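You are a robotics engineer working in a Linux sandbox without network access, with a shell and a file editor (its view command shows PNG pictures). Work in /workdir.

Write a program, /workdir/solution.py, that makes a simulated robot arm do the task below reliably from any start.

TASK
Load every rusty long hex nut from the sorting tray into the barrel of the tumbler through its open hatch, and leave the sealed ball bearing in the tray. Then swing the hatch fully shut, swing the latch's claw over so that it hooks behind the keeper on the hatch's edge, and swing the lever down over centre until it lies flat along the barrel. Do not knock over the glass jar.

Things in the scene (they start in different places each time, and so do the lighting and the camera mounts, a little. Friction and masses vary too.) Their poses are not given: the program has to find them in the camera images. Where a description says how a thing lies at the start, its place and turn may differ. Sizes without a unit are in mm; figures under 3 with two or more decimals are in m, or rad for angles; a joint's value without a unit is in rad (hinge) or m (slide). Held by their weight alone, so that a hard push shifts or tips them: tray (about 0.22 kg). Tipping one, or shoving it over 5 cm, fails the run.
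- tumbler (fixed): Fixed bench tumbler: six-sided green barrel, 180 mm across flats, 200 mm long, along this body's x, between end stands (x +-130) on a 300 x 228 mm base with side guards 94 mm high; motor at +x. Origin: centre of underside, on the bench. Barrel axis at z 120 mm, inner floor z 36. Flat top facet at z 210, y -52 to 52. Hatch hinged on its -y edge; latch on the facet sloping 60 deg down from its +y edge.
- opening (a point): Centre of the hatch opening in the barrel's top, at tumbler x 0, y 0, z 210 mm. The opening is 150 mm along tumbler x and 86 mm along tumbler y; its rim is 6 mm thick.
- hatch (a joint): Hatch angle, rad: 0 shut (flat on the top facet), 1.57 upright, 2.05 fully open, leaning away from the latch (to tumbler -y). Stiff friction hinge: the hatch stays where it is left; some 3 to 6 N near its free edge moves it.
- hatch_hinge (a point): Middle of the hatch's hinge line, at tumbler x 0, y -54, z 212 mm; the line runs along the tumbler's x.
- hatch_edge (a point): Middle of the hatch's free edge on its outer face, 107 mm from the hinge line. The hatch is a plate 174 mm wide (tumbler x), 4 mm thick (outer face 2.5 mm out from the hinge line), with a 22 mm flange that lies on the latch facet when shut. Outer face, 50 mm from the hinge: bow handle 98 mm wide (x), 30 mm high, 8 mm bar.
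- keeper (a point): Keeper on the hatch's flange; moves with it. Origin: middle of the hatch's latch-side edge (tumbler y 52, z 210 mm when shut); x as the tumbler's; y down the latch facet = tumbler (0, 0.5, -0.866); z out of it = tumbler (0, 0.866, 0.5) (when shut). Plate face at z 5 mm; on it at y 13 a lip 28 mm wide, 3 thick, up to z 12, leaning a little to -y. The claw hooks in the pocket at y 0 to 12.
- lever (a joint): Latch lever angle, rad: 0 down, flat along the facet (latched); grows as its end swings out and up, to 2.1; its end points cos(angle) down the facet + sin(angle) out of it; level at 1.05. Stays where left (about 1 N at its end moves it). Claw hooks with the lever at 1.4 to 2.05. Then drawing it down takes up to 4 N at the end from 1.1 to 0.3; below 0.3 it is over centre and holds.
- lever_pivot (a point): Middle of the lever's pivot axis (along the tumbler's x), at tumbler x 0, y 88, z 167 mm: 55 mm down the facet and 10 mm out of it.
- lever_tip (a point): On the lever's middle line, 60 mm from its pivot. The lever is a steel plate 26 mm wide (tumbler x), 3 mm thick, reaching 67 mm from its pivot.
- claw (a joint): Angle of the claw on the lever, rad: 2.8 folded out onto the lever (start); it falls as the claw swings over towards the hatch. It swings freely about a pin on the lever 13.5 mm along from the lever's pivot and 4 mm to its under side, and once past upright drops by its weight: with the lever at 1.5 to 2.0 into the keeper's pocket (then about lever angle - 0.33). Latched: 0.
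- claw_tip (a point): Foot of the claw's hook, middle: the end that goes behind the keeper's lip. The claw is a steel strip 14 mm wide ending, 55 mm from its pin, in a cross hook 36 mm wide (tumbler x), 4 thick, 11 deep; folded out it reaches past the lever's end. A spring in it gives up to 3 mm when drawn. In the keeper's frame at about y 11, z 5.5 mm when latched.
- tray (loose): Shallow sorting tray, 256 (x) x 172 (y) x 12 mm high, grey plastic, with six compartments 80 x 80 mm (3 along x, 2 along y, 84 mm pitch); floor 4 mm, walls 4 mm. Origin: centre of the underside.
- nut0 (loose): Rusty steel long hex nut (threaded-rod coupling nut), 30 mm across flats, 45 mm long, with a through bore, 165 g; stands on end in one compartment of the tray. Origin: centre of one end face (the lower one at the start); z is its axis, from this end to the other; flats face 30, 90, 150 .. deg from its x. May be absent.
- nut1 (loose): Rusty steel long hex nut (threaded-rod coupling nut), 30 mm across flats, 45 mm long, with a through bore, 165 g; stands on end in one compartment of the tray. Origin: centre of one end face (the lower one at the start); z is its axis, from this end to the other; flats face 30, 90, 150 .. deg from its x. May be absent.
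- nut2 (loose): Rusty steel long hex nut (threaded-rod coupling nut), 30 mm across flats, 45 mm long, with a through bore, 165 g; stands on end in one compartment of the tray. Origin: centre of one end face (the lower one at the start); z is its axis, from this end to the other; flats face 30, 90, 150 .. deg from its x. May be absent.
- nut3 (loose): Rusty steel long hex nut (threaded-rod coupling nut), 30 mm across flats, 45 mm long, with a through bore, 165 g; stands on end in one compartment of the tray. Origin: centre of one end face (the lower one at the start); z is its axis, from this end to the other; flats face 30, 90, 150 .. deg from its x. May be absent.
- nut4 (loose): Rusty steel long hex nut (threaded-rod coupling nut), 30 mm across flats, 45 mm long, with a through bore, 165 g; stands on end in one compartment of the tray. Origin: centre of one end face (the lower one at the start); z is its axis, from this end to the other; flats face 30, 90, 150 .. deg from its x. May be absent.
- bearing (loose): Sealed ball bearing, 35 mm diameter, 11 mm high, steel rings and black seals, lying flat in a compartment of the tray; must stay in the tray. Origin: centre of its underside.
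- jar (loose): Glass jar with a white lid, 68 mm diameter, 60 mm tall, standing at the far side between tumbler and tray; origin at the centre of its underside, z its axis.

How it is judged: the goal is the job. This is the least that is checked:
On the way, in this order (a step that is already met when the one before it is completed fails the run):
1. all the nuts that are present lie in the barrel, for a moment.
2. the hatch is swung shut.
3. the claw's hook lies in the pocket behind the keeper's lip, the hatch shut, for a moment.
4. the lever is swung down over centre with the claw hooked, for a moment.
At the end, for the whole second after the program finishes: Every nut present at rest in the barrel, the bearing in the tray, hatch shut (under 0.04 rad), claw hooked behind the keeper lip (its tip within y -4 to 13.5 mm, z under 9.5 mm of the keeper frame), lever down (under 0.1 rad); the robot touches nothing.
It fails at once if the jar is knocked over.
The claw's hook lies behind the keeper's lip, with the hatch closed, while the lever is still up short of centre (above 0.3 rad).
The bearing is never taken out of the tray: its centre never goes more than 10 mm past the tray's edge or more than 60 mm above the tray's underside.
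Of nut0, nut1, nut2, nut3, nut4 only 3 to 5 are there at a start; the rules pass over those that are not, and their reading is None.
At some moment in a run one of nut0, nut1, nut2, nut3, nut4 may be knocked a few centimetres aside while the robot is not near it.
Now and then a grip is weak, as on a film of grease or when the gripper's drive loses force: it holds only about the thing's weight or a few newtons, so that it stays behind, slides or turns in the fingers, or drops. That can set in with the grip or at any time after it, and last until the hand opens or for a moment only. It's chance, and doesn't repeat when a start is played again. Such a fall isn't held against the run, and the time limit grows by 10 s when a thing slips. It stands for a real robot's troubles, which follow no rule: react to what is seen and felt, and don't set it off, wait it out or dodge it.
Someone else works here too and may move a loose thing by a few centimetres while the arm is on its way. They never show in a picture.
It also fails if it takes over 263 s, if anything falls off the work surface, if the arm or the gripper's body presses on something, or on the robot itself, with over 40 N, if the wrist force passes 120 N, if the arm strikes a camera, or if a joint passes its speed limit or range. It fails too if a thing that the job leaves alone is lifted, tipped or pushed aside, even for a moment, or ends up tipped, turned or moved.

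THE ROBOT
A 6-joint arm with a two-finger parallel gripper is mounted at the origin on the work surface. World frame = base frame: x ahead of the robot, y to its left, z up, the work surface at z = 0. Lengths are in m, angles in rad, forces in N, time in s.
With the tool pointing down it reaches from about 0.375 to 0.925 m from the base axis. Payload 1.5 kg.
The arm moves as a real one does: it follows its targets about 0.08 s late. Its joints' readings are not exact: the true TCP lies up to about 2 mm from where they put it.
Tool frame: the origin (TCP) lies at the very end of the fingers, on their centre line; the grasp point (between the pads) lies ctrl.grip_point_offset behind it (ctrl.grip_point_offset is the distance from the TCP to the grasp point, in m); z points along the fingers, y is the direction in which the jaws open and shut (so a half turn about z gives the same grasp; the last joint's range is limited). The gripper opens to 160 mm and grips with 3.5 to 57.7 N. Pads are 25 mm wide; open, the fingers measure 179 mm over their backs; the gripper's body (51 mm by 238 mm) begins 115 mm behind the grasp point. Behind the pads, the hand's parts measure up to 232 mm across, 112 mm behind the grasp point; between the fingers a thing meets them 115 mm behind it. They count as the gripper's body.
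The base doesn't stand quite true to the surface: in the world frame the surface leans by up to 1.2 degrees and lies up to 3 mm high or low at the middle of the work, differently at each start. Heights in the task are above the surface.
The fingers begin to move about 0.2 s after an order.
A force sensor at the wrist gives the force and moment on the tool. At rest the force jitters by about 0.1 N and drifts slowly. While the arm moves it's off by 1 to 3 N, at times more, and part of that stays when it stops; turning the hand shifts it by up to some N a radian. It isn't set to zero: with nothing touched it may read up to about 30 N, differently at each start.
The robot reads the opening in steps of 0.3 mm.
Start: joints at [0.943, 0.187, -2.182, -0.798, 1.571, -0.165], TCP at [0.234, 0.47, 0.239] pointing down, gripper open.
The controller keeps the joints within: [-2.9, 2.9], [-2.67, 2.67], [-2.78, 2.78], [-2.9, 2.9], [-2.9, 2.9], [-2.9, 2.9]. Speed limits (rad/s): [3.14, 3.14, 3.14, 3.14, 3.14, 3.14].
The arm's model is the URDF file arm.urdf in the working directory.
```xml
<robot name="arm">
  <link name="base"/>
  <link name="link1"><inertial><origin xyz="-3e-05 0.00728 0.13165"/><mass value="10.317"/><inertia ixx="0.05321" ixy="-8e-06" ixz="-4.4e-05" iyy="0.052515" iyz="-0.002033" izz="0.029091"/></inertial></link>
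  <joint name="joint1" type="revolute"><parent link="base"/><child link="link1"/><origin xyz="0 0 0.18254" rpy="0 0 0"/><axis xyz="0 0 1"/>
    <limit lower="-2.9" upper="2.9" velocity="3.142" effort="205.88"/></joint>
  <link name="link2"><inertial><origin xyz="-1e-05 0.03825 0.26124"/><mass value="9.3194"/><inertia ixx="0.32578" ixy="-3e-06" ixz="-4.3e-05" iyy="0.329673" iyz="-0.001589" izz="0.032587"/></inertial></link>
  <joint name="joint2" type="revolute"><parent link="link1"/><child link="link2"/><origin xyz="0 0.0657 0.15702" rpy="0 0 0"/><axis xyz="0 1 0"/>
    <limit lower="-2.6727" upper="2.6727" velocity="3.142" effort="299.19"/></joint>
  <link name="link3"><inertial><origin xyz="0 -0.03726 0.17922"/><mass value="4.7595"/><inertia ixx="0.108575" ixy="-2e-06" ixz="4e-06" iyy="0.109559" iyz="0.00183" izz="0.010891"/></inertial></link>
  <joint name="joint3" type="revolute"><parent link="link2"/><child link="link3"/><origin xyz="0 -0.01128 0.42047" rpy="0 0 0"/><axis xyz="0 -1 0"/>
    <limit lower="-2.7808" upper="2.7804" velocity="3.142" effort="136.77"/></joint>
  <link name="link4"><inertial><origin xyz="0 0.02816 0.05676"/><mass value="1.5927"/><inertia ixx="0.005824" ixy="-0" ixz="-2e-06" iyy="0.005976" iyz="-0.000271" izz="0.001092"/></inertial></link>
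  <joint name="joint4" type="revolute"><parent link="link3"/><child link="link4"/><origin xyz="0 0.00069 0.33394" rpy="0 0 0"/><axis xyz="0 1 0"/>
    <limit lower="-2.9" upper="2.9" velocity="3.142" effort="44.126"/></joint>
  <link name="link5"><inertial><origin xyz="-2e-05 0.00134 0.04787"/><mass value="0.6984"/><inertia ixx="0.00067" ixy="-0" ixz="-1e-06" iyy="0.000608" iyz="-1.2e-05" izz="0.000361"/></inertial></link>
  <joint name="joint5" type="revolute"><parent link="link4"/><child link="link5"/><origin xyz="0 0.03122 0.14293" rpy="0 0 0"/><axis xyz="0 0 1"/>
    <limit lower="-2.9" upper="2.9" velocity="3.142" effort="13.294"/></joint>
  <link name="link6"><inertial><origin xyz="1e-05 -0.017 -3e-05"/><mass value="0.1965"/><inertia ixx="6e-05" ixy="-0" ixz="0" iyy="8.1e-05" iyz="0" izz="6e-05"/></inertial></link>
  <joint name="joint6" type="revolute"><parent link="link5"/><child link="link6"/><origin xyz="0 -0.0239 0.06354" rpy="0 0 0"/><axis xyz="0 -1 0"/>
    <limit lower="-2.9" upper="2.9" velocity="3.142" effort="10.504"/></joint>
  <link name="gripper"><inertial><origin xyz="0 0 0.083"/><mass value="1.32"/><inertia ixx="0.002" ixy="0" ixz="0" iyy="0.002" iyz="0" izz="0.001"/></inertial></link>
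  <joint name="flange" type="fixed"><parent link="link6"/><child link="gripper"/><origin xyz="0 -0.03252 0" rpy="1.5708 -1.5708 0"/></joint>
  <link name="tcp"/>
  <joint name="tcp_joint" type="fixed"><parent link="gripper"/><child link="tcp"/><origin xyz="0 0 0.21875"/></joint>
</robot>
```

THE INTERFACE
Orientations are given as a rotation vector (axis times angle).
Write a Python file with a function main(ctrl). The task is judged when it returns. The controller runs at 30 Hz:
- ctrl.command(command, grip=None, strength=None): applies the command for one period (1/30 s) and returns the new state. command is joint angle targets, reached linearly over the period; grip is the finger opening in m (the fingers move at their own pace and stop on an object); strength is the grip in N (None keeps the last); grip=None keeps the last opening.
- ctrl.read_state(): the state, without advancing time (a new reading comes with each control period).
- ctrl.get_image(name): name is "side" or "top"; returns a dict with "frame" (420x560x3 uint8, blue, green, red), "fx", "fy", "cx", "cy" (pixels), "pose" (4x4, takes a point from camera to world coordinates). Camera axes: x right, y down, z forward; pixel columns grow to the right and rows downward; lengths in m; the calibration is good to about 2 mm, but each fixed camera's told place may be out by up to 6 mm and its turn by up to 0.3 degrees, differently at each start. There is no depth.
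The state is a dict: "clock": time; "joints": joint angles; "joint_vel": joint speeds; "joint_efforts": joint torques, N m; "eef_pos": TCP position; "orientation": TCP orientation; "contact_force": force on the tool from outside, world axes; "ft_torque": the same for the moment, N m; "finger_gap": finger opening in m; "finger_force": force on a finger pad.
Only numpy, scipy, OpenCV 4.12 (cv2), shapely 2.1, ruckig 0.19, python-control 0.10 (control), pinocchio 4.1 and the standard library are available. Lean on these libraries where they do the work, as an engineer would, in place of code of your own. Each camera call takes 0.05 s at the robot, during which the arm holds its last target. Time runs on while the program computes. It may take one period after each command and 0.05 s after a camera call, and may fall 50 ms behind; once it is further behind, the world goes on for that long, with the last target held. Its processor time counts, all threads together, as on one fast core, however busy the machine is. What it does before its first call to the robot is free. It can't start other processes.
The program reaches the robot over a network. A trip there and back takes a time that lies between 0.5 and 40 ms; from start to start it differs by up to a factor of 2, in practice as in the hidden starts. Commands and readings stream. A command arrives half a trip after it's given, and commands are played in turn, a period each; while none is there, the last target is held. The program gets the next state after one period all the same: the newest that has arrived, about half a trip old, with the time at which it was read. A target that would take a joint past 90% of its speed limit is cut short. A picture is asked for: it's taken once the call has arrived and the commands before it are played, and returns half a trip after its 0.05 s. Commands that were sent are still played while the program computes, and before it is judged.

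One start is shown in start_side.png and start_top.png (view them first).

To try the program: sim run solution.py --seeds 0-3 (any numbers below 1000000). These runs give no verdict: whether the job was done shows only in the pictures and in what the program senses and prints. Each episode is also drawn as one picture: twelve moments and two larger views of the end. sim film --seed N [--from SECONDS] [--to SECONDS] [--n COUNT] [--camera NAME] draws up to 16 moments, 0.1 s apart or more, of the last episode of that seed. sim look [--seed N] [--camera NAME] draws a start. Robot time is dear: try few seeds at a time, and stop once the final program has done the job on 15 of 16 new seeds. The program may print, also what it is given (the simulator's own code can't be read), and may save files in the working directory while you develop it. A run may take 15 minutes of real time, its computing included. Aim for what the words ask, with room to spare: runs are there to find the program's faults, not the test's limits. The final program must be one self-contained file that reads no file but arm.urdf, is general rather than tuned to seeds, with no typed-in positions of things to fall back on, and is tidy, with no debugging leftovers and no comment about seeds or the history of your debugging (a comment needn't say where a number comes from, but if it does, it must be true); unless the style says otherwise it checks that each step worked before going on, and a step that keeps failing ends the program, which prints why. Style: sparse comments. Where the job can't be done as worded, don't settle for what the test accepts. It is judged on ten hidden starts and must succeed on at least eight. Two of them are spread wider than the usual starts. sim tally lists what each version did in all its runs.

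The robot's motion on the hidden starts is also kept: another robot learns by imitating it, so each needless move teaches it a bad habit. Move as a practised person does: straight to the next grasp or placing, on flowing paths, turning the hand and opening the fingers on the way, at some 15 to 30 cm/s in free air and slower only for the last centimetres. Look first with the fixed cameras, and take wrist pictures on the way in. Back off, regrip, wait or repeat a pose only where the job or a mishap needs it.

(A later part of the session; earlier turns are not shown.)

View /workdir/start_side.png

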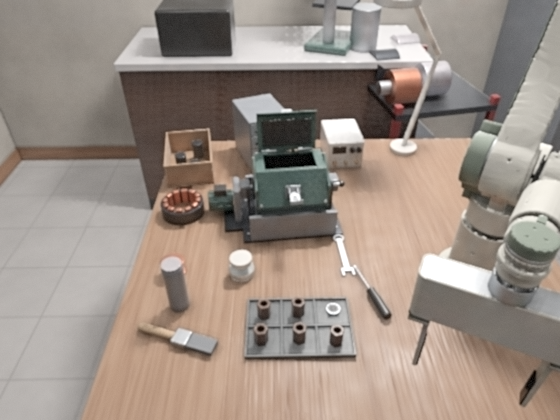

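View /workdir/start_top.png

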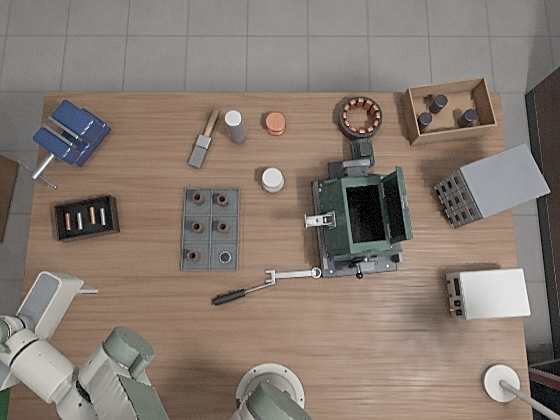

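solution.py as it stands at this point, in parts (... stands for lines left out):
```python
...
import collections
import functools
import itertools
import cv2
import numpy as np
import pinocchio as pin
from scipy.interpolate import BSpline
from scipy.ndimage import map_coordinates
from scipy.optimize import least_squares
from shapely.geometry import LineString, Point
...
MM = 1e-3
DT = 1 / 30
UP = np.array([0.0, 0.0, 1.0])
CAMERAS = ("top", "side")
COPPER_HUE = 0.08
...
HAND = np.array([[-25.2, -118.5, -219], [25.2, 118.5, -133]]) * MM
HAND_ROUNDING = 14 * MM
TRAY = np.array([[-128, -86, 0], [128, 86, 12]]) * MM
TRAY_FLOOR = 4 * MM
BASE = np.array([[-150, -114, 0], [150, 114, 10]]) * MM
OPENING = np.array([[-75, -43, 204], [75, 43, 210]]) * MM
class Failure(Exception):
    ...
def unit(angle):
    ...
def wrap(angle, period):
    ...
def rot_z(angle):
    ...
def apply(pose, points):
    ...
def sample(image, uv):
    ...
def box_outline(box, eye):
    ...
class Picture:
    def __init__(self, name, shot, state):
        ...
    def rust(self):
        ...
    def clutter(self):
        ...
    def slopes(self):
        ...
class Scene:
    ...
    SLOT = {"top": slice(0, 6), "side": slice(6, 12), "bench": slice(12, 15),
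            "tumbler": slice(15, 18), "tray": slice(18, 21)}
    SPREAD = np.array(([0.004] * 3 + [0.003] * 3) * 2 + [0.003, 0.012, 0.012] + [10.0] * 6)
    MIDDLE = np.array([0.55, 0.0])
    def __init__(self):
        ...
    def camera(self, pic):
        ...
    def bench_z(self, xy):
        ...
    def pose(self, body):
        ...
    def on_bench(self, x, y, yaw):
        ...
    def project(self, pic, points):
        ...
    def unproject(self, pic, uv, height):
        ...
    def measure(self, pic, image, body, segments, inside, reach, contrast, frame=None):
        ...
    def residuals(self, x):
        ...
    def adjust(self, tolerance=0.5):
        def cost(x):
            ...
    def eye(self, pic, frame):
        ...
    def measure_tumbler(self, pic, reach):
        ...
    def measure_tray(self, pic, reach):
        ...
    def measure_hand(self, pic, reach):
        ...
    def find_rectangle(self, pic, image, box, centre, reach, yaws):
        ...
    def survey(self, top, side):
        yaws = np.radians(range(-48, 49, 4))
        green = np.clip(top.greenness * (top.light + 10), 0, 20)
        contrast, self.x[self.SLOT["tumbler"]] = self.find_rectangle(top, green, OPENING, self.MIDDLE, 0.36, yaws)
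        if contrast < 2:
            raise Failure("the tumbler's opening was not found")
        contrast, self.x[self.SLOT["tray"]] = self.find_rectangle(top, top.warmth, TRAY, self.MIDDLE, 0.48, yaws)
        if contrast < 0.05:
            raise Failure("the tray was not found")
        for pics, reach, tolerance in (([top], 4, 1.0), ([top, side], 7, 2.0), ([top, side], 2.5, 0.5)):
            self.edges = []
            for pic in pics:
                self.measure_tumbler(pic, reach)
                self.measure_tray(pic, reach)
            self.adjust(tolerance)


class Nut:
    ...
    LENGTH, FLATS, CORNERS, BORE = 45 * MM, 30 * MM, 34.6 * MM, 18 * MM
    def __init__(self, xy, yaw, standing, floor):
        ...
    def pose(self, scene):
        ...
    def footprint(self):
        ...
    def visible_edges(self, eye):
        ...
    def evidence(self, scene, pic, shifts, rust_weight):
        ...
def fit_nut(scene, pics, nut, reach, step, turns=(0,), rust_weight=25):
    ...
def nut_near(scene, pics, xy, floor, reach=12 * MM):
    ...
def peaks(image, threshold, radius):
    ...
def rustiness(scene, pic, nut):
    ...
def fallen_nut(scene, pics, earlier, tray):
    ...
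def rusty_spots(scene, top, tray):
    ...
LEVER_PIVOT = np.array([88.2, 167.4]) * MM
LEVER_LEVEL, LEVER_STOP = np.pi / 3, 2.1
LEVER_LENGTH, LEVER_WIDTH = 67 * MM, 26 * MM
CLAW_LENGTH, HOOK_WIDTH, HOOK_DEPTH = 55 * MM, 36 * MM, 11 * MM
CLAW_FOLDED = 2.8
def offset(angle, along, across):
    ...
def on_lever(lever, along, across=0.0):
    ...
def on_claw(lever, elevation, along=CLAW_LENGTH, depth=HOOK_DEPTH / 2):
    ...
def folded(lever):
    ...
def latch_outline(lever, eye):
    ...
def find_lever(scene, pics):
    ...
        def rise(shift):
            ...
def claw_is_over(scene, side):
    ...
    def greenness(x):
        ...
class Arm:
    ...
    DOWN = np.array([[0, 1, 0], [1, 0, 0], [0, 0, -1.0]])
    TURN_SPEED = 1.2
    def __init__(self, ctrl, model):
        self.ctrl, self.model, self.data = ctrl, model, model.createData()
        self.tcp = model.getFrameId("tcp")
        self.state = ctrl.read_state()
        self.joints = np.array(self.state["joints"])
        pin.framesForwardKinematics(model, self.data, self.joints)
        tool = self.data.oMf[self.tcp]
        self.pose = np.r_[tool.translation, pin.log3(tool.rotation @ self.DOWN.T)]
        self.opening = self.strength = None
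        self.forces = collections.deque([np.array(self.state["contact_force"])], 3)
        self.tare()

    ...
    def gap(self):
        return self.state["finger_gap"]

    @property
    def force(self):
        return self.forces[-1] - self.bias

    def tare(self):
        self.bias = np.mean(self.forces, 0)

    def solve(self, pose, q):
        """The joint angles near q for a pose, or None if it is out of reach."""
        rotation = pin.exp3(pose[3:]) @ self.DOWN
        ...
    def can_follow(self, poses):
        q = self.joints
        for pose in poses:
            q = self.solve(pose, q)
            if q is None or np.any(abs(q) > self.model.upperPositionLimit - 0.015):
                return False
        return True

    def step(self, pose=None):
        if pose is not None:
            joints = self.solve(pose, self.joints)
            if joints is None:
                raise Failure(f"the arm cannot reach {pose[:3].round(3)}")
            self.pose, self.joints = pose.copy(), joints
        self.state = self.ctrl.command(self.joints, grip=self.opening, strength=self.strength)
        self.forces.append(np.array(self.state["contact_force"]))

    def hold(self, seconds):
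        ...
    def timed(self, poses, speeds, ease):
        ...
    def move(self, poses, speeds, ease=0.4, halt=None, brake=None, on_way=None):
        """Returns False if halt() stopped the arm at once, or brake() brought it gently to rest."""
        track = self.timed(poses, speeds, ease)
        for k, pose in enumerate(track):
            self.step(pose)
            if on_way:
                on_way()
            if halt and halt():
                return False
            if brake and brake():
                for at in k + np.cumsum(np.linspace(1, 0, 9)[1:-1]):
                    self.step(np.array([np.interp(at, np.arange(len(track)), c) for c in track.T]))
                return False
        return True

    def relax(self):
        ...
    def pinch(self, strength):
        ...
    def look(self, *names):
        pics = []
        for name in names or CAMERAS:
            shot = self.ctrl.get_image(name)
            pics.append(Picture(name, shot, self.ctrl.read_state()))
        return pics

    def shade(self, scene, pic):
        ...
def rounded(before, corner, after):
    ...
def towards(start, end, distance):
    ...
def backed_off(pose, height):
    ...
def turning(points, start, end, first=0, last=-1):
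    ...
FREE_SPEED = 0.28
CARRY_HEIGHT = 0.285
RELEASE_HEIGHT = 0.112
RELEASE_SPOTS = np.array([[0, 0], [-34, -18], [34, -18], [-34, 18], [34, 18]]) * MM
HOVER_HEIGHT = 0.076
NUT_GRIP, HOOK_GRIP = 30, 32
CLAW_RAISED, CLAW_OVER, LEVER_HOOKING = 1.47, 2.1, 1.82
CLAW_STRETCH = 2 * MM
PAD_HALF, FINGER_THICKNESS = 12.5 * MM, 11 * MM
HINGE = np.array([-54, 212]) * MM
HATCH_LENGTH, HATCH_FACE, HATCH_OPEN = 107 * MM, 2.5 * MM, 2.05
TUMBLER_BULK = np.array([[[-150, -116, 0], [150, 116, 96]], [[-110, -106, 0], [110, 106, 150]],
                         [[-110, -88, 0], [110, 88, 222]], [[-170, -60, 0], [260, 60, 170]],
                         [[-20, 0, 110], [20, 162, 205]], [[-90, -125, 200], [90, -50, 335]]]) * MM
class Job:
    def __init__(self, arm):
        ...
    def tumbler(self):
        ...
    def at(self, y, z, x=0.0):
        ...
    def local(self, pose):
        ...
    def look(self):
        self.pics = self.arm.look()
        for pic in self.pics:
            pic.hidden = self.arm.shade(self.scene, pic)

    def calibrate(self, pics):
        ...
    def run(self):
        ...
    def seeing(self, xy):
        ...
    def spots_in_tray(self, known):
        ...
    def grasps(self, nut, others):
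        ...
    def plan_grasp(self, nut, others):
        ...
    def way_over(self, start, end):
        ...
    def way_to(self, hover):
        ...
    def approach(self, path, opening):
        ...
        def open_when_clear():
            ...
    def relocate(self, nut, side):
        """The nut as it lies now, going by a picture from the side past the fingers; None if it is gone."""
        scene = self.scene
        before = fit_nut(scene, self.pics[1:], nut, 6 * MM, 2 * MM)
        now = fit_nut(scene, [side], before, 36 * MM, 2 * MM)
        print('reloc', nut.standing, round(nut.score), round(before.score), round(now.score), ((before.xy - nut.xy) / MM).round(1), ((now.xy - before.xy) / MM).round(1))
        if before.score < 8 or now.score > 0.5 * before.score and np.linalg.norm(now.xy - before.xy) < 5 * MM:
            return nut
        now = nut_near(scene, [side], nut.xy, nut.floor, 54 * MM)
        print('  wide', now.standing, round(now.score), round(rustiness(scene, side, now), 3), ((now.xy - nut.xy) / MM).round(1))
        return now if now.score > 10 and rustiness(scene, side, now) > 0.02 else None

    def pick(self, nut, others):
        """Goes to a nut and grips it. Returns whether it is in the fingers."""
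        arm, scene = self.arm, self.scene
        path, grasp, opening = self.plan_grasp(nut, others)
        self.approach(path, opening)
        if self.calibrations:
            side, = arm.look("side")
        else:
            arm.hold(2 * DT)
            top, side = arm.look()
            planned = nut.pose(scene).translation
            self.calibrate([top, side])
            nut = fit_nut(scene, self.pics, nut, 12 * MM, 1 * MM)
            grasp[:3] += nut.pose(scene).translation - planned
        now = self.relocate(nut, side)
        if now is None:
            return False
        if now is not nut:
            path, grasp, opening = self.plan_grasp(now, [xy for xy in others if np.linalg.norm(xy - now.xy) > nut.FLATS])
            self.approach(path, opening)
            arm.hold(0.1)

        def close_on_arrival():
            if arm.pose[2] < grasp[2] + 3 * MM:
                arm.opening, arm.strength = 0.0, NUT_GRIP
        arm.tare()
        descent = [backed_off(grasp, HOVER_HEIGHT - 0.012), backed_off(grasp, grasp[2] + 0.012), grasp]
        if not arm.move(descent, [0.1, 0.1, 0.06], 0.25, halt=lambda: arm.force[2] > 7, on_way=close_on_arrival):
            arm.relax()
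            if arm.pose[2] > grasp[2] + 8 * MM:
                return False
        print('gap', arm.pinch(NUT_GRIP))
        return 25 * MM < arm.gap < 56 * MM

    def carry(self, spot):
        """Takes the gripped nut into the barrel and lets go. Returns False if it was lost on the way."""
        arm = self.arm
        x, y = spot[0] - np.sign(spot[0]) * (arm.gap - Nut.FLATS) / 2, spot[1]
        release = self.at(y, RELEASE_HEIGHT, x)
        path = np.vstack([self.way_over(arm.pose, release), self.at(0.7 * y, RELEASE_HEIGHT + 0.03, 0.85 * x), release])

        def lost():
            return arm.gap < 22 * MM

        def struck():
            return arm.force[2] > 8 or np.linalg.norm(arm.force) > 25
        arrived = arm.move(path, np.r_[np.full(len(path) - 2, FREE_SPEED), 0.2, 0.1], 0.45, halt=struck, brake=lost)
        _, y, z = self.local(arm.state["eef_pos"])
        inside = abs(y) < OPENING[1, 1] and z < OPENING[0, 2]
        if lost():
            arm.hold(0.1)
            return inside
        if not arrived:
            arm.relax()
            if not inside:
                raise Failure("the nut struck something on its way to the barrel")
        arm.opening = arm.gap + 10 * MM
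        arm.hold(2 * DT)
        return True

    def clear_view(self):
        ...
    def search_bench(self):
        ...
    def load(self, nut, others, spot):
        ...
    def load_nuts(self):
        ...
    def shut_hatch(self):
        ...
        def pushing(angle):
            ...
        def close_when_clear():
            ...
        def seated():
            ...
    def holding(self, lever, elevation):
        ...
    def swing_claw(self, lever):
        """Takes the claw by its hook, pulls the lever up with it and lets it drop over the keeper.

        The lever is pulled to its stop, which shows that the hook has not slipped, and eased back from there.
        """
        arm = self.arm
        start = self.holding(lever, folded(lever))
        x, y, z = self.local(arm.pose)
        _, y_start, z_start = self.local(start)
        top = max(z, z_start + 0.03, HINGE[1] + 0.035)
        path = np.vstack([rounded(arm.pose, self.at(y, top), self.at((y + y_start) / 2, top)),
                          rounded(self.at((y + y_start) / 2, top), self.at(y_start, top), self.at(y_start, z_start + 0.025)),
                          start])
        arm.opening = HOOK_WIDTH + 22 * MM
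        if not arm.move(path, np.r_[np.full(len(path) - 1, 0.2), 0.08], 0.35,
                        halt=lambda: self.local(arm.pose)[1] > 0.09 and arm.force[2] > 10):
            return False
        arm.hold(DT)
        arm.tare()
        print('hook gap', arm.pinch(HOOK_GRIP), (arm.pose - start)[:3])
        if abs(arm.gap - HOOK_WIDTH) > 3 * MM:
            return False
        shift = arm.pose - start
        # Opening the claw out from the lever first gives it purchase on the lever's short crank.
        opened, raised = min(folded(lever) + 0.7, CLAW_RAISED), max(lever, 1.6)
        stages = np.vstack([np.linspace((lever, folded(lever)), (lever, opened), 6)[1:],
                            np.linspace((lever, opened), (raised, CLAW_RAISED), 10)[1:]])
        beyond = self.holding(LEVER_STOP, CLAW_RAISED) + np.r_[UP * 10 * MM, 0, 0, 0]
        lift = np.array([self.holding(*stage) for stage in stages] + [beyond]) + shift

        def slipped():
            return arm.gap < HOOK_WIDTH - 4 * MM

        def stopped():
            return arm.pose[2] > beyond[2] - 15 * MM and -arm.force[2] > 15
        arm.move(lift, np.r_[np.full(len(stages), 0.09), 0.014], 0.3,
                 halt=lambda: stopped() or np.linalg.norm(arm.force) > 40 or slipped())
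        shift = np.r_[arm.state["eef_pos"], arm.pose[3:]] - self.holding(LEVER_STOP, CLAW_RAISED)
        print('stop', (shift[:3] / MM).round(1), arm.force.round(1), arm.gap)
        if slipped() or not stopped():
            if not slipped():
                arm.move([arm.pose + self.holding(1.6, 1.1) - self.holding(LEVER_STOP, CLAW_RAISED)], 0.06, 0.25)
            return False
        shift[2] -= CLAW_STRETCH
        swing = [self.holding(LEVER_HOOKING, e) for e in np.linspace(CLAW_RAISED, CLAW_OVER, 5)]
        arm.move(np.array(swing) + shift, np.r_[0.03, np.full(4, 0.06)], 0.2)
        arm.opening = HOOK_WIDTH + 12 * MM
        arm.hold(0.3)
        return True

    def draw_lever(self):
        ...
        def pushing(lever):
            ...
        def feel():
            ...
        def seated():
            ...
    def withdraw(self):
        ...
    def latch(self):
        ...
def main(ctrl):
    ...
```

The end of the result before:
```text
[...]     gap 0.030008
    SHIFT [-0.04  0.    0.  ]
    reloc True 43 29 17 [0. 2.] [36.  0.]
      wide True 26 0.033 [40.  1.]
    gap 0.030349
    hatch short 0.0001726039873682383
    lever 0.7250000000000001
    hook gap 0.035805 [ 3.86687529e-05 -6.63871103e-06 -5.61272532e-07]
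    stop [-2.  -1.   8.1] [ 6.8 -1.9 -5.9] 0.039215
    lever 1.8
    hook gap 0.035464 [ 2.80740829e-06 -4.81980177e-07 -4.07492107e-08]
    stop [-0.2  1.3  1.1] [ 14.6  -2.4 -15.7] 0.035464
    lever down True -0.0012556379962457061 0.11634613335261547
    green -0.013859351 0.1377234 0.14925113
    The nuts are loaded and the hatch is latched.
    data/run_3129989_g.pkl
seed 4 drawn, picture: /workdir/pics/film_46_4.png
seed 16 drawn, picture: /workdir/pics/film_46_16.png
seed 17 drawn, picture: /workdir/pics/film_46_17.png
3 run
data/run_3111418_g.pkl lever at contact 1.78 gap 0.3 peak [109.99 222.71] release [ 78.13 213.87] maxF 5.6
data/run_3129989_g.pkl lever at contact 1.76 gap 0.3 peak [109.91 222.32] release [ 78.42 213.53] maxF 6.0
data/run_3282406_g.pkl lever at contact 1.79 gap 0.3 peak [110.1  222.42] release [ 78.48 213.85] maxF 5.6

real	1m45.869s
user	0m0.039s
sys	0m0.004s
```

```bash
cd /workdir; python - <<'E'
exec(open('dev/ed.py').read())
sub("        now = fit_nut(scene, [side], before, 36","    def pick(",'''        now = fit_nut(scene, [side], before, 44 * MM, 2 * MM)
        alike = now.score > 0.55 * before.score
        if before.score < 8 or alike and np.linalg.norm(now.xy - before.xy) < 5 * MM:
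            return nut
        now = nut_near(scene, [side], now.xy, nut.floor) if alike else nut_near(scene, [side], nut.xy, nut.floor, 0.06)
        return now if now.score > 20 or now.score > 10 and rustiness(scene, side, now) > 0.02 else None

''')
rep("nut = fit_nut(scene, self.pics, nut, 12 * MM, 1 * MM)","nut = fit_nut(scene, self.seeing(nut.xy) or self.pics, nut, 12 * MM, 1 * MM)")
rep("""        def struck():
            return arm.force[2] > 8 or np.linalg.norm(arm.force) > 25
""","""        def inside():
            _, y, z = self.local(arm.state["eef_pos"])
            return abs(y) < OPENING[1, 1] and z < OPENING[0, 2]

        def struck():
            return arm.force[2] > 8 and inside() or np.linalg.norm(arm.force) > 25
""")
sub("        _, y, z = self.local(arm.state[\"eef_pos\"])\n        inside =","        return True\n\n    def clear_view",'''        if lost():
            arm.hold(0.1)
            return inside()
        if not arrived:
            arm.relax()
            if not inside():
                raise Failure("the nut struck something on its way to the barrel")
        arm.opening = arm.gap + 10 * MM
        arm.hold(2 * DT if arrived else 0.3)
''')
rep("""            pics.append(Picture(name, shot, self.ctrl.read_state()))
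""","""            self.record(self.ctrl.read_state())
            pics.append(Picture(name, shot, self.state))
""")
rep("""        self.state = self.ctrl.command(self.joints, grip=self.opening, strength=self.strength)
        self.forces.append(np.array(self.state["contact_force"]))
""","""        self.record(self.ctrl.command(self.joints, grip=self.opening, strength=self.strength))
""")
rep("""        self.state = ctrl.read_state()
""","""        self.forces = collections.deque(maxlen=2)
        self.record(ctrl.read_state())
""")
rep("""        self.forces = collections.deque([np.array(self.state["contact_force"])], 3)
""","")
rep("    def tare(self):","""    def record(self, state):
        self.state = state
        self.forces.append(np.array(state["contact_force"]))

    def tare(self):""")
rep("        self.pics = self.arm.look()\n","        self.pics = self.arm.look()\n        self.arm.tare()\n")
rep("""self.find_rectangle(top, top.warmth, TRAY, self.MIDDLE, 0.48, yaws)""","""self.find_rectangle(top, top.warmth, TRAY, self.MIDDLE, 0.48,
                                                                  np.radians(range(-88, 90, 4)))""")
rep("""                self.measure_tray(pic, reach)
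            self.adjust(tolerance)
""","""                self.measure_tray(pic, reach)
            self.adjust(tolerance)
        if np.sum(abs(self.residuals(self.x)) < 1) < 25:
            raise Failure("the two cameras do not agree on the tumbler and the tray")
""")
import re
s=s.replace("print('gap', arm.pinch(NUT_GRIP))\n        return 25 * MM < arm.gap < 56 * MM","return 25 * MM < arm.pinch(NUT_GRIP) < 56 * MM")
s=s.replace("print('hook gap', arm.pinch(HOOK_GRIP), (arm.pose - start)[:3])\n        if abs(arm.gap - HOOK_WIDTH)","if abs(arm.pinch(HOOK_GRIP) - HOOK_WIDTH)")
s=re.sub(r"\n *print\('[^\n]*","",s)
save()
E
cat -n solution.py | sed -n 1,520p
```

```bash
cd /workdir; cat -n solution.py | sed -n '520,860p'
```

```bash
cd /workdir; cat -n solution.py | sed -n '860,1200p'; python - <<'E'
import pickle,numpy as np
np.set_printoptions(precision=4,suppress=True)
log,shots,x=pickle.load(open('data/run_3111418_f.pkl','rb'))
for s in shots[:2]:print(s[2]['clock'],s[2]['joints'])
for l in log[:10]:print(round(l[2]['clock'],2),l[0],l[2]['joints'],l[2]['eef_pos'])
E
```

```text
     1	"""Loads the nuts into the tumbler, shuts its hatch and latches it."""
     2	import collections
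     3	import functools
     4	import itertools
     5	
     6	import cv2
     7	import numpy as np
     8	import pinocchio as pin
     9	from scipy.interpolate import BSpline
    10	from scipy.ndimage import map_coordinates
    11	from scipy.optimize import least_squares
    12	from shapely.geometry import LineString, Point
    13	
    14	cv2.setNumThreads(1)
    15	
    16	MM = 1e-3
    17	DT = 1 / 30
    18	UP = np.array([0.0, 0.0, 1.0])
    19	CAMERAS = ("top", "side")
    20	COPPER_HUE = 0.08
    21	
    22	# Boxes are (low corner, high corner) in their body's frame.
    23	HAND = np.array([[-25.2, -118.5, -219], [25.2, 118.5, -133]]) * MM
    24	HAND_ROUNDING = 14 * MM
    25	TRAY = np.array([[-128, -86, 0], [128, 86, 12]]) * MM
    26	TRAY_FLOOR = 4 * MM
    27	BASE = np.array([[-150, -114, 0], [150, 114, 10]]) * MM
    28	OPENING = np.array([[-75, -43, 204], [75, 43, 210]]) * MM
    29	
    30	
    31	class Failure(Exception):
    32	    pass
    33	
    34	
    35	def unit(angle):
    36	    return np.stack([np.cos(angle), np.sin(angle)], -1)
    37	
    38	
    39	def wrap(angle, period):
    40	    return (angle + period / 2) % period - period / 2
    41	
    42	
    43	def rot_z(angle):
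    44	    return pin.exp3(UP * angle)
    45	
    46	
    47	def apply(pose, points):
    48	    return np.asarray(points) @ pose.rotation.T + pose.translation
    49	
    50	
    51	def sample(image, uv):
    52	    return map_coordinates(image, uv.reshape(-1, 2).T[::-1], order=1, mode="nearest").reshape(uv.shape[:-1])
    53	
    54	
    55	def box_outline(box, eye):
    56	    """Edges of a box on its silhouette as seen from eye, as (start, end, axis)."""
    57	    seen = np.array([eye < box[0], eye > box[1]])
    58	    for axis in range(3):
    59	        j, k = (axis + 1) % 3, (axis + 2) % 3
    60	        for a, b in itertools.product((0, 1), repeat=2):
    61	            if seen[a, j] != seen[b, k]:
    62	                ends = box.copy()
    63	                ends[:, j], ends[:, k] = box[a, j], box[b, k]
    64	                yield ends[0], ends[1], axis
    65	
    66	
    67	class Picture:
    68	    def __init__(self, name, shot, state):
    69	        self.name, self.state, self.hidden = name, state, None
    70	        self.told = pin.SE3(np.array(shot["pose"]))
    71	        self.focal = np.array([shot["fx"], shot["fy"]])
    72	        self.centre = np.array([shot["cx"], shot["cy"]])
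    73	        self.frame = shot["frame"].astype(np.float32)
    74	        self.blue, green, red = cv2.split(self.frame)
    75	        self.light = (self.blue + green + red) / 3
    76	        self.warmth = (red - self.blue) / (self.light + 10)
    77	        self.greenness = (green - red) / (self.light + 10)
    78	        self.wood_warmth = np.percentile(self.warmth[::6, ::6], 80)
    79	
    80	    @functools.cached_property
    81	    def rust(self):
    82	        """How much redder in hue than the wood each pixel is; nil on grey, and unmoved by shadows."""
    83	        blue, green, red = cv2.split(cv2.log(cv2.GaussianBlur(self.frame, (3, 3), 0.8) + 10))
    84	        wood = self.warmth[::6, ::6] > 0.8 * self.wood_warmth
    85	        ratio = float(np.median((red - green)[::6, ::6][wood]) / np.median((green - blue)[::6, ::6][wood]))
    86	        hue = np.maximum(red - green - ratio * (green - blue), -0.03)
    87	        around = cv2.resize(cv2.medianBlur(hue[5::10, 5::10].copy(), 5), hue.shape[::-1])
    88	        return np.clip(hue - around, -0.01, COPPER_HUE) * np.clip((red - blue) * 8, 0, 1)
    89	
    90	    @functools.cached_property
    91	    def clutter(self):
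    92	        """One on and right beside whatever is not wood or rust."""
    93	        grey = cv2.blur(self.warmth, (2, 2)) < 0.55 * self.wood_warmth
    94	        copper = cv2.erode(self.rust, np.ones((5, 5))) > 0.95 * COPPER_HUE
    95	        return cv2.dilate(np.float32(grey | (cv2.dilate(np.uint8(copper), np.ones((5, 5))) > 0)), np.ones((3, 3)))
    96	
    97	    @functools.cached_property
    98	    def slopes(self):
    99	        return [cv2.merge([cv2.Sobel(image, cv2.CV_32F, *order, scale=1 / 8) for order in ((1, 0), (0, 1))])
   100	                for image in (cv2.log(self.light + 20), self.warmth, self.rust)]
   101	
   102	
   103	class Scene:
   104	    """Camera errors, bench plane, tumbler and tray, fitted together to measured edges.
   105	
   106	    Views of the hand tie the cameras to the arm's own coordinates.
   107	    """
   108	
   109	    SLOT = {"top": slice(0, 6), "side": slice(6, 12), "bench": slice(12, 15),
   110	            "tumbler": slice(15, 18), "tray": slice(18, 21)}
   111	    SPREAD = np.array(([0.004] * 3 + [0.003] * 3) * 2 + [0.003, 0.012, 0.012] + [10.0] * 6)
   112	    MIDDLE = np.array([0.55, 0.0])
   113	
   114	    def __init__(self):
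   115	        self.x = np.zeros(len(self.SPREAD))
   116	        self.edges = []
   117	
   118	    def camera(self, pic):
   119	        error = self.x[self.SLOT[pic.name]]
   120	        return pin.SE3(pin.exp3(error[3:]) @ pic.told.rotation, pic.told.translation + error[:3])
   121	
   122	    def bench_z(self, xy):
   123	        height, *slope = self.x[self.SLOT["bench"]]
   124	        return height + (np.asarray(xy)[..., :2] - self.MIDDLE) @ slope
   125	
   126	    def pose(self, body):
   127	        return self.on_bench(*self.x[self.SLOT[body]])
   128	
   129	    def on_bench(self, x, y, yaw):
   130	        _, dx, dy = self.x[self.SLOT["bench"]]
   131	        lean = pin.exp3(np.array([dy, -dx, 0.0]))
   132	        return pin.SE3(lean @ rot_z(yaw), np.array([x, y, self.bench_z([x, y])]))
   133	
   134	    def project(self, pic, points):
   135	        p = apply(self.camera(pic).inverse(), points)
   136	        return p[..., :2] / p[..., 2:] * pic.focal + pic.centre
   137	
   138	    def unproject(self, pic, uv, height):
   139	        """The point seen at a pixel that lies at the given height above the bench."""
   140	        camera = self.camera(pic)
   141	        eye = camera.translation
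   142	        ray = camera.rotation @ np.append((uv - pic.centre) / pic.focal, 1)
   143	        drop = ray[2] - ray[:2] @ self.x[self.SLOT["bench"]][1:]
   144	        return eye + ray * (self.bench_z(eye) + height - eye[2]) / drop
   145	
   146	    def measure(self, pic, image, body, segments, inside, reach, contrast, frame=None):
   147	        """Finds where the image falls off, going outwards, near each model segment."""
   148	        frame = frame or self.pose(body)
   149	        steps = np.arange(-reach - 1, reach + 1.01, 0.25)
   150	        middle = self.project(pic, apply(frame, inside))
   151	        points, pixels, normals = [], [], []
   152	        for start, end in segments:
   153	            pieces = int(np.clip(np.linalg.norm(end - start) / 0.05, 1, 4))
   154	            for line in np.linspace(start, end, 10 * pieces).reshape(pieces, 10, 3):
   155	                uv = self.project(pic, apply(frame, line))
   156	                if uv.min() < reach + 2 or np.any(uv > np.array(image.shape[::-1]) - reach - 3):
   157	                    continue
   158	                normal = (uv[-1] - uv[0])[::-1] * [1, -1]
   159	                normal *= np.sign(normal @ (uv[0] - middle)) / np.linalg.norm(normal)
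   160	                profile = np.median(sample(image, uv[:, None] + steps[:, None] * normal), 0)
   161	                fall = profile[:-8] - profile[8:]
   162	                k = fall.argmax()
   163	                if fall[k] < contrast or not 1 < k < len(fall) - 2:
   164	                    continue
   165	                weight = np.clip(fall - 0.6 * fall[k], 0, None) * (abs(np.arange(len(fall)) - k) < 7)
   166	                shift = weight @ steps[4:-4] / weight.sum()
   167	                point = line.mean(0)
   168	                pixels.append(self.project(pic, apply(frame, point)) + shift * normal)
   169	                points.append(point if body else apply(frame, point))
   170	                normals.append(normal)
   171	        if points:
   172	            self.edges.append((pic, body, np.array(points), np.array(pixels), np.array(normals)))
   173	
   174	    def residuals(self, x):
   175	        self.x = x
   176	        out = []
   177	        for pic, body, points, pixels, normals in self.edges:
   178	            world = apply(self.pose(body), points) if body else points
   179	            out.append(((self.project(pic, world) - pixels) * normals).sum(1))
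   180	        return np.concatenate(out)
   181	
   182	    def adjust(self, tolerance=0.5):
   183	        def cost(x):
   184	            r = self.residuals(x) / tolerance
   185	            return np.r_[np.sign(r) * np.sqrt(np.log1p(r * r)), x / self.SPREAD]
   186	        self.x = least_squares(cost, self.x, x_scale=0.005, ftol=1e-3, max_nfev=8).x
   187	
   188	    def eye(self, pic, frame):
   189	        return frame.actInv(self.camera(pic).translation)
   190	
   191	    def measure_tumbler(self, pic, reach):
   192	        eye = self.eye(pic, self.pose("tumbler"))
   193	        rim = []
   194	        for axis, side in itertools.product((0, 1), repeat=2):
   195	            ends = OPENING * [0.85, 0.85, 1]
   196	            ends[:, axis] = OPENING[side, axis]
   197	            wall_seen = (eye[axis] < ends[0, axis]) == side
   198	            ends[:, 2] = OPENING[0 if wall_seen else 1, 2]
   199	            rim.append(ends)
   200	        self.measure(pic, -pic.light, "tumbler", rim, OPENING.mean(0), reach, 12)
   201	        base = [(a, b) for a, b, axis in box_outline(BASE, eye)
   202	                if (axis == 0 and a[1] > 0 and pic.name == "side") or (axis == 1 and a[0] < 0 and pic.name == "top")]
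   203	        self.measure(pic, -pic.light, "tumbler", base, BASE.mean(0) + [0, 0, 0.0], reach, 15)
   204	
   205	    def measure_tray(self, pic, reach):
   206	        outline = box_outline(TRAY, self.eye(pic, self.pose("tray")))
   207	        sides = [(a, b) for a, b, axis in outline if axis < 2]
   208	        self.measure(pic, -pic.warmth, "tray", sides, TRAY.mean(0), reach, 0.06)
   209	
   210	    def measure_hand(self, pic, reach):
   211	        frame = pin.SE3(pin.exp3(np.array(pic.state["orientation"])), np.array(pic.state["eef_pos"]))
   212	        eye = self.eye(pic, frame)
   213	        outer = 1 if frame.rotation[0, 1] > 0 else 0
   214	        segments = []
   215	        for a, b, axis in box_outline(HAND, eye):
   216	            if not outer:
   217	                a, b = b, a
   218	            if axis == 1:
   219	                spans = [(0.8, 0.94)] if pic.name == "top" else [(0.08, 0.25), (0.75, 0.92)]
   220	                segments += [(a + (b - a) * s, a + (b - a) * t) for s, t in spans
   221	                             if s > 0.5 or a[2] == HAND[1, 2]]
   222	            elif axis == 0 and pic.name == "top" and a[1] == HAND[outer, 1]:
   223	                segments.append((a * [0.5, 1, 1], b * [0.5, 1, 1]))
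   224	            elif axis == 2 and pic.name == "side":
   225	                centre = a[:2] - np.sign(a[:2]) * HAND_ROUNDING
   226	                across = (centre - eye[:2])[::-1] * [1, -1]
   227	                across *= np.sign(across @ centre) / np.linalg.norm(across)
   228	                segments.append([np.append(centre + across * HAND_ROUNDING, z)
   229	                                 for z in np.interp([0.15, 0.8], [0, 1], HAND[:, 2])])
   230	        self.measure(pic, pic.blue, None, segments, HAND.mean(0), reach, 25, frame)
   231	
   232	    def find_rectangle(self, pic, image, box, centre, reach, yaws):
   233	        """Place (x, y, yaw) and contrast of a box's top, where the image is lower than around it."""
   234	        step, band = 3 * MM, 3
   235	        half = np.int32(np.round(box[1, :2] / step))
   236	        n = int(reach / step)
   237	        size = half + n + band
   238	        best = (-np.inf, None)
   239	        for yaw in yaws:
   240	            axes = rot_z(yaw)[:2, :2] * step
   241	            corners = np.array([[0, 0], [1, 0], [1, 1], [0, 1]]) * 2 * size
   242	            xy = centre + (corners - size) @ axes.T
   243	            uv = self.project(pic, np.c_[xy, self.bench_z(xy) + box[1, 2]])
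   244	            plan = cv2.warpPerspective(image, cv2.getPerspectiveTransform(np.float32(uv), np.float32(corners)),
   245	                                       2 * size + 1, borderMode=cv2.BORDER_REPLICATE)
   246	            sides = []
   247	            for axis in (0, 1):
   248	                strips = cv2.blur(plan, np.where(np.arange(2) == axis, band, 2 * half - 3))
   249	                for sign in (-1, 1):
   250	                    at = [size - n + sign * (half[axis] + d) * (np.arange(2) == axis) for d in (2, -2)]
   251	                    outer, inner = (strips[v:v + 2 * n + 1, u:u + 2 * n + 1] for u, v in at)
   252	                    sides.append(outer - inner)
   253	            _, contrast, _, at = cv2.minMaxLoc((np.min(sides, 0) + np.mean(sides, 0)) / 2)
   254	            if contrast > best[0]:
   255	                best = contrast, np.append(centre + axes @ (np.array(at) - n), yaw)
   256	        return best
   257	
   258	    def survey(self, top, side):
   259	        yaws = np.radians(range(-48, 49, 4))
   260	        green = np.clip(top.greenness * (top.light + 10), 0, 20)
   261	        contrast, self.x[self.SLOT["tumbler"]] = self.find_rectangle(top, green, OPENING, self.MIDDLE, 0.36, yaws)
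   262	        if contrast < 2:
   263	            raise Failure("the tumbler's opening was not found")
   264	        contrast, self.x[self.SLOT["tray"]] = self.find_rectangle(top, top.warmth, TRAY, self.MIDDLE, 0.48,
   265	                                                                  np.radians(range(-88, 90, 4)))
   266	        if contrast < 0.05:
   267	            raise Failure("the tray was not found")
   268	        for pics, reach, tolerance in (([top], 4, 1.0), ([top, side], 7, 2.0), ([top, side], 2.5, 0.5)):
   269	            self.edges = []
   270	            for pic in pics:
   271	                self.measure_tumbler(pic, reach)
   272	                self.measure_tray(pic, reach)
   273	            self.adjust(tolerance)
   274	        if np.sum(abs(self.residuals(self.x)) < 1) < 25:
   275	            raise Failure("the two cameras do not agree on the tumbler and the tray")
   276	
   277	
   278	class Nut:
   279	    """A nut standing on end (yaw: direction of a corner) or lying on a flat (yaw: its axis)."""
   280	
   281	    LENGTH, FLATS, CORNERS, BORE = 45 * MM, 30 * MM, 34.6 * MM, 18 * MM
   282	
   283	    def __init__(self, xy, yaw, standing, floor):
   284	        self.xy, self.yaw, self.standing, self.floor = np.array(xy), yaw, standing, floor
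   285	        self.height = self.LENGTH if standing else self.FLATS
   286	        self.score = 0.0
   287	
   288	    def pose(self, scene):
   289	        tip = np.eye(3) if self.standing else np.array([[0, 0, 1.0], [1, 0, 0], [0, 1, 0]])
   290	        z = scene.bench_z(self.xy) + self.floor + self.height / 2
   291	        return pin.SE3(rot_z(self.yaw) @ tip, np.append(self.xy, z))
   292	
   293	    def footprint(self):
   294	        if self.standing:
   295	            return Point(self.xy).buffer(self.CORNERS / 2)
   296	        half = unit(self.yaw) * self.LENGTH / 2
   297	        return LineString([self.xy - half, self.xy + half]).buffer(self.CORNERS / 2, cap_style="flat")
   298	
   299	    def visible_edges(self, eye):
   300	        """Short pieces (start, end) of the edges facing the eye, and the kind of each."""
   301	        ring = unit(np.arange(7) * np.pi / 3) * self.CORNERS / 2
   302	        bore = unit(np.arange(11) * np.pi / 5) * self.BORE / 2
   303	        flats = unit((np.arange(6) + 0.5) * np.pi / 3) @ eye[:2] > self.FLATS / 2
   304	        half = self.LENGTH / 2
   305	        edges = []
   306	        for i in range(6):
   307	            if flats[i] or flats[i - 1]:
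   308	                edges.append(((*ring[i], -half), (*ring[i], half), int(flats[i] != flats[i - 1]), 6))
   309	        for z in (-half, half):
   310	            end = eye[2] / z > 1
   311	            edges += [((*ring[i], z), (*ring[i + 1], z), int(flats[i] != end), 3)
   312	                      for i in range(6) if flats[i] or end]
   313	            if end:
   314	                edges += [((*bore[i], z), (*bore[i + 1], z), 2, 1) for i in range(10)]
   315	        cuts = [np.array(a) + np.outer(np.arange(n + 1) / n, np.subtract(b, a)) for a, b, _, n in edges]
   316	        return (np.vstack([c[:-1] for c in cuts]), np.vstack([c[1:] for c in cuts]),
   317	                np.repeat([e[2] for e in edges], [e[3] for e in edges]))
   318	
   319	    def evidence(self, scene, pic, shifts, rust_weight):
   320	        """How well the picture's edges support this pose, for each shift on the bench."""
   321	        pose = self.pose(scene)
   322	        starts, ends, kind = self.visible_edges(scene.eye(pic, pose))
   323	        a, b = scene.project(pic, apply(pose, np.array([starts, ends])))
   324	        centre = scene.project(pic, pose.translation)
   325	        moved = scene.project(pic, pose.translation + np.c_[shifts, np.zeros(len(shifts))]) - centre
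   326	        middle, length = (a + b) / 2, np.linalg.norm(b - a, axis=1)
   327	        normal = (b - a)[:, ::-1] * [1, -1] / (length[:, None] + 1e-9)
   328	        inner = np.where((kind == 2)[:, None], middle[kind == 2].sum(0) / max((kind == 2).sum(), 1), centre)
   329	        normal *= np.sign(((middle - inner) * normal).sum(1))[:, None]
   330	        at = np.float32(middle + moved[:, None])
   331	        light, warmth, rust = (np.einsum("ijk,jk->ij", cv2.remap(slope, at, None, cv2.INTER_LINEAR), np.float32(normal))
   332	                               for slope in pic.slopes)
   333	        strength = np.choose(kind, [0.5 * abs(light), np.maximum(light, -0.5 * light) + np.maximum(-2 * warmth, 0),
   334	                                    np.maximum(light, 0)])
   335	        return (np.sqrt(strength + 0.02) - 0.25 - rust_weight * rust * (kind == 1)) @ length
   336	
   337	
   338	def fit_nut(scene, pics, nut, reach, step, turns=(0,), rust_weight=25):
   339	    """The best pose on a grid of shifts and turns about the given one."""
   340	    line = np.arange(-reach, reach + step / 2, step)
   341	    shifts = np.array(list(itertools.product(line, line)))
   342	    best = None
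   343	    for turn in turns:
   344	        trial = Nut(nut.xy, nut.yaw + turn, nut.standing, nut.floor)
   345	        scores = sum(trial.evidence(scene, pic, shifts, rust_weight) for pic in pics)
   346	        trial.xy, trial.score = trial.xy + shifts[scores.argmax()], scores.max()
   347	        if best is None or trial.score > best.score:
   348	            best = trial
   349	    return best
   350	
   351	
   352	def nut_near(scene, pics, xy, floor, reach=12 * MM):
   353	    fits = [fit_nut(scene, pics, Nut(xy, 0, standing, floor), reach, 2 * MM if standing else 3 * MM, np.radians(turns))
   354	            for standing, turns in ((True, range(0, 60, 20)), (False, range(0, 180, 20)))]
   355	    nut = max(fits, key=lambda n: n.score)
   356	    if nut.standing:
   357	        # Colour is too blurred to show which way the flats face.
   358	        nut = fit_nut(scene, pics, nut, 3 * MM, 1 * MM, np.radians(range(-30, 30, 5)), rust_weight=0)
   359	        return fit_nut(scene, pics, nut, 2 * MM, 1 * MM)
   360	    for _ in range(2):
   361	        nut = fit_nut(scene, pics, nut, 3 * MM, 1 * MM, np.radians(range(-15, 16, 5)))
   362	    return nut
   363	
   364	
   365	def peaks(image, threshold, radius):
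   366	    """Pixels of the separate maxima above a threshold, strongest first."""
   367	    image = image.copy()
   368	    while True:
   369	        _, value, _, at = cv2.minMaxLoc(image)
   370	        if value < threshold:
   371	            return
   372	        yield np.array(at)
   373	        cv2.circle(image, at, radius, 0, -1)
   374	
   375	
   376	def rustiness(scene, pic, nut):
   377	    """The rust within the nut's outline."""
   378	    pose = nut.pose(scene)
   379	    outline = scene.project(pic, apply(pose, nut.visible_edges(scene.eye(pic, pose))[0]))
   380	    centre = scene.project(pic, pose.translation)
   381	    return np.median(sample(pic.rust, np.vstack([centre + (outline - centre) * k for k in (0.3, 0.7)])))
   382	
   383	
   384	def fallen_nut(scene, pics, earlier, tray):
   385	    """The likeliest nut where rust has appeared on the bench since the earlier pictures, or None."""
   386	    step = 4 * MM
   387	    low = np.array([0.15, -0.55])
   388	    xy = low + step * np.stack(np.meshgrid(np.arange(200), np.arange(275)), -1)
   389	    points = np.dstack([xy, scene.bench_z(xy) + Nut.FLATS / 2])
   390	    views = []
   391	    for pic, before in zip(pics, earlier):
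   392	        known = cv2.GaussianBlur(before.rust, None, 2) * (before.hidden == 0)
   393	        new = np.where(pic.hidden, np.nan, cv2.GaussianBlur(pic.rust, None, 2) - np.maximum(known, 0))
   394	        views.append(cv2.remap(new, np.float32(scene.project(pic, points)), None, cv2.INTER_NEAREST,
   395	                               borderValue=np.nan))
   396	    new = np.nan_to_num(np.fmin(*views) + 0.5 * np.fmax(*views))
   397	    for pose, box in ((scene.on_bench(*tray), TRAY), (scene.pose("tumbler"), BASE)):
   398	        new[np.all(abs(apply(pose.inverse(), points)[..., :2]) < box[1, :2] - 10 * MM, -1)] = 0
   399	    found = []
   400	    for u, v in itertools.islice(peaks(new, 0.025, 8), 4):
   401	        seeing = [pic for pic, view in zip(pics, views) if not np.isnan(view[v, u])]
   402	        nut = nut_near(scene, seeing, xy[v, u], 0.0)
   403	        rust = [rustiness(scene, pic, nut) for pic in seeing]
   404	        if max(rust) > 0.025 and min(rust) < 0.95 * COPPER_HUE and nut.score > 10 * len(seeing):
   405	            found.append(nut)
   406	    return max(found, key=lambda n: n.score, default=None)
   407	
   408	
   409	def rusty_spots(scene, top, tray):
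   410	    """Rough places of the nuts in the tray."""
   411	    rim = TRAY[1] * [[1, 1, 1], [1, -1, 1], [-1, -1, 1], [-1, 1, 1]] * [0.97, 0.96, 1]
   412	    inside = np.zeros_like(top.light)
   413	    cv2.fillConvexPoly(inside, np.int32(np.round(scene.project(top, apply(scene.on_bench(*tray), rim)))), 1)
   414	    grey, level = np.median(top.warmth[inside > 0]), np.median(top.light[inside > 0])
   415	    rusty = inside * ((top.warmth > grey + 0.13) & (top.light < 1.2 * level) | (top.light < 0.25 * level))
   416	    return [scene.unproject(top, uv, 0.025)[:2] for uv in peaks(cv2.GaussianBlur(rusty, None, 3), 0.4, 13)]
   417	
   418	
   419	# The latch, in the tumbler's (y, z). Lever angles are the task's; a claw's
   420	# elevation is that of the line from its pin to its foot, from +y towards +z.
   421	LEVER_PIVOT = np.array([88.2, 167.4]) * MM
   422	LEVER_LEVEL, LEVER_STOP = np.pi / 3, 2.1
   423	LEVER_LENGTH, LEVER_WIDTH = 67 * MM, 26 * MM
   424	CLAW_LENGTH, HOOK_WIDTH, HOOK_DEPTH = 55 * MM, 36 * MM, 11 * MM
   425	CLAW_FOLDED = 2.8
   426	
   427	
   428	def offset(angle, along, across):
   429	    return unit(angle) * along + unit(angle + np.pi / 2) * across
   430	
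   431	
   432	def on_lever(lever, along, across=0.0):
   433	    return LEVER_PIVOT + offset(lever - LEVER_LEVEL, along, across)
   434	
   435	
   436	def on_claw(lever, elevation, along=CLAW_LENGTH, depth=HOOK_DEPTH / 2):
   437	    return on_lever(lever, 13.5 * MM, -4 * MM) + offset(elevation, along, -depth)
   438	
   439	
   440	def folded(lever):
   441	    return lever - LEVER_LEVEL + np.pi - CLAW_FOLDED
   442	
   443	
   444	def latch_outline(lever, eye):
   445	    """Edges of the folded claw's hook and of the lever's sides, as (start, end)."""
   446	    corners = np.array([on_claw(lever, folded(lever), CLAW_LENGTH + a, d)
   447	                        for a in (-2 * MM, 2 * MM) for d in (0, HOOK_DEPTH)])
   448	    sight = corners - eye[1:]
   449	    bearing = np.arctan2(sight[:, 0], -sight[:, 1])
   450	    first, last = corners[bearing.argmin()], corners[bearing.argmax()]
   451	    w, v = HOOK_WIDTH / 2, LEVER_WIDTH / 2
   452	    across = [((-w, *p), (w, *p)) for p in (first, last)]
   453	    along = [((x, *first), (x, *last)) for x in (-w, w)]
   454	    along += [((x, *on_lever(lever, 25 * MM)), (x, *on_lever(lever, 62 * MM))) for x in (-v, v)]
   455	    return np.array(across + along)
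   456	
   457	
   458	def find_lever(scene, pics):
   459	    """The lever's angle, with the claw folded out on it."""
   460	    pose = scene.pose("tumbler")
   461	    angles = np.arange(0, LEVER_STOP + 0.01, 0.025)
   462	    scores = np.zeros(len(angles))
   463	    for pic in pics:
   464	        eye = scene.eye(pic, pose)
   465	        edges = np.array([latch_outline(a, eye) for a in angles])
   466	        points = np.moveaxis(np.linspace(edges[:, :, 0], edges[:, :, 1], 8), 0, 2)
   467	        uv = scene.project(pic, apply(pose, points))
   468	        run = uv[:, :, -1] - uv[:, :, 0]
   469	        length = np.linalg.norm(run, axis=-1) + 1e-9
   470	        normal = (run[..., ::-1] * [1, -1] / length[..., None])[:, :, None]
   471	
   472	        def rise(shift):
   473	            at = scene.project(pic, apply(pose, points + [shift, 0, 0]))
   474	            return np.stack([sample(image, at + normal) - sample(image, at - normal)
   475	                             for image in (np.log(pic.light + 20), 3 * pic.greenness)], -1)
   476	        # The barrel looks the same all along x, so what is also seen beside the latch is background.
   477	        here = rise(0)
   478	        flanks = [rise(s) for s in (-0.045, 0.045)]
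   479	        for flank in flanks:
   480	            flank[:, 2:] = 0
   481	        strength = np.min([np.linalg.norm((here - flank).mean(2), axis=-1) for flank in flanks], 0)
   482	        weight = np.where(np.arange(6) < 4, np.maximum(length, 8), length / 2)
   483	        scores += ((np.sqrt(strength) - 0.35) * weight).sum(1) * (1 if pic.name == "side" else 0.5)
   484	    return angles[scores.argmax()]
   485	
   486	
   487	def claw_is_over(scene, side):
   488	    """Whether the claw's strip crosses the green between the lever's bracket and the keeper."""
   489	    def greenness(x):
   490	        strip = [(x, *on_lever(0, -along, 4 * MM)) for along in np.linspace(18, 26, 5) * MM]
   491	        return sample(side.greenness, scene.project(side, apply(scene.pose("tumbler"), strip))).mean()
   492	    return greenness(0) < 0.25 * (greenness(-0.035) + greenness(0.035))
   493	
   494	
   495	class Arm:
   496	    """Moves the tool. A pose is the TCP's position and the rotation vector from DOWN."""
   497	
   498	    DOWN = np.array([[0, 1, 0], [1, 0, 0], [0, 0, -1.0]])
   499	    TURN_SPEED = 1.2
   500	
   501	    def __init__(self, ctrl, model):
   502	        self.ctrl, self.model, self.data = ctrl, model, model.createData()
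   503	        self.tcp = model.getFrameId("tcp")
   504	        self.forces = collections.deque(maxlen=2)
   505	        self.record(ctrl.read_state())
   506	        self.joints = np.array(self.state["joints"])
   507	        pin.framesForwardKinematics(model, self.data, self.joints)
   508	        tool = self.data.oMf[self.tcp]
   509	        self.pose = np.r_[tool.translation, pin.log3(tool.rotation @ self.DOWN.T)]
   510	        self.opening = self.strength = None
   511	        self.tare()
   512	
   513	    @property
   514	    def gap(self):
   515	        return self.state["finger_gap"]
   516	
   517	    @property
   518	    def force(self):
   519	        return self.forces[-1] - self.bias
   520
```

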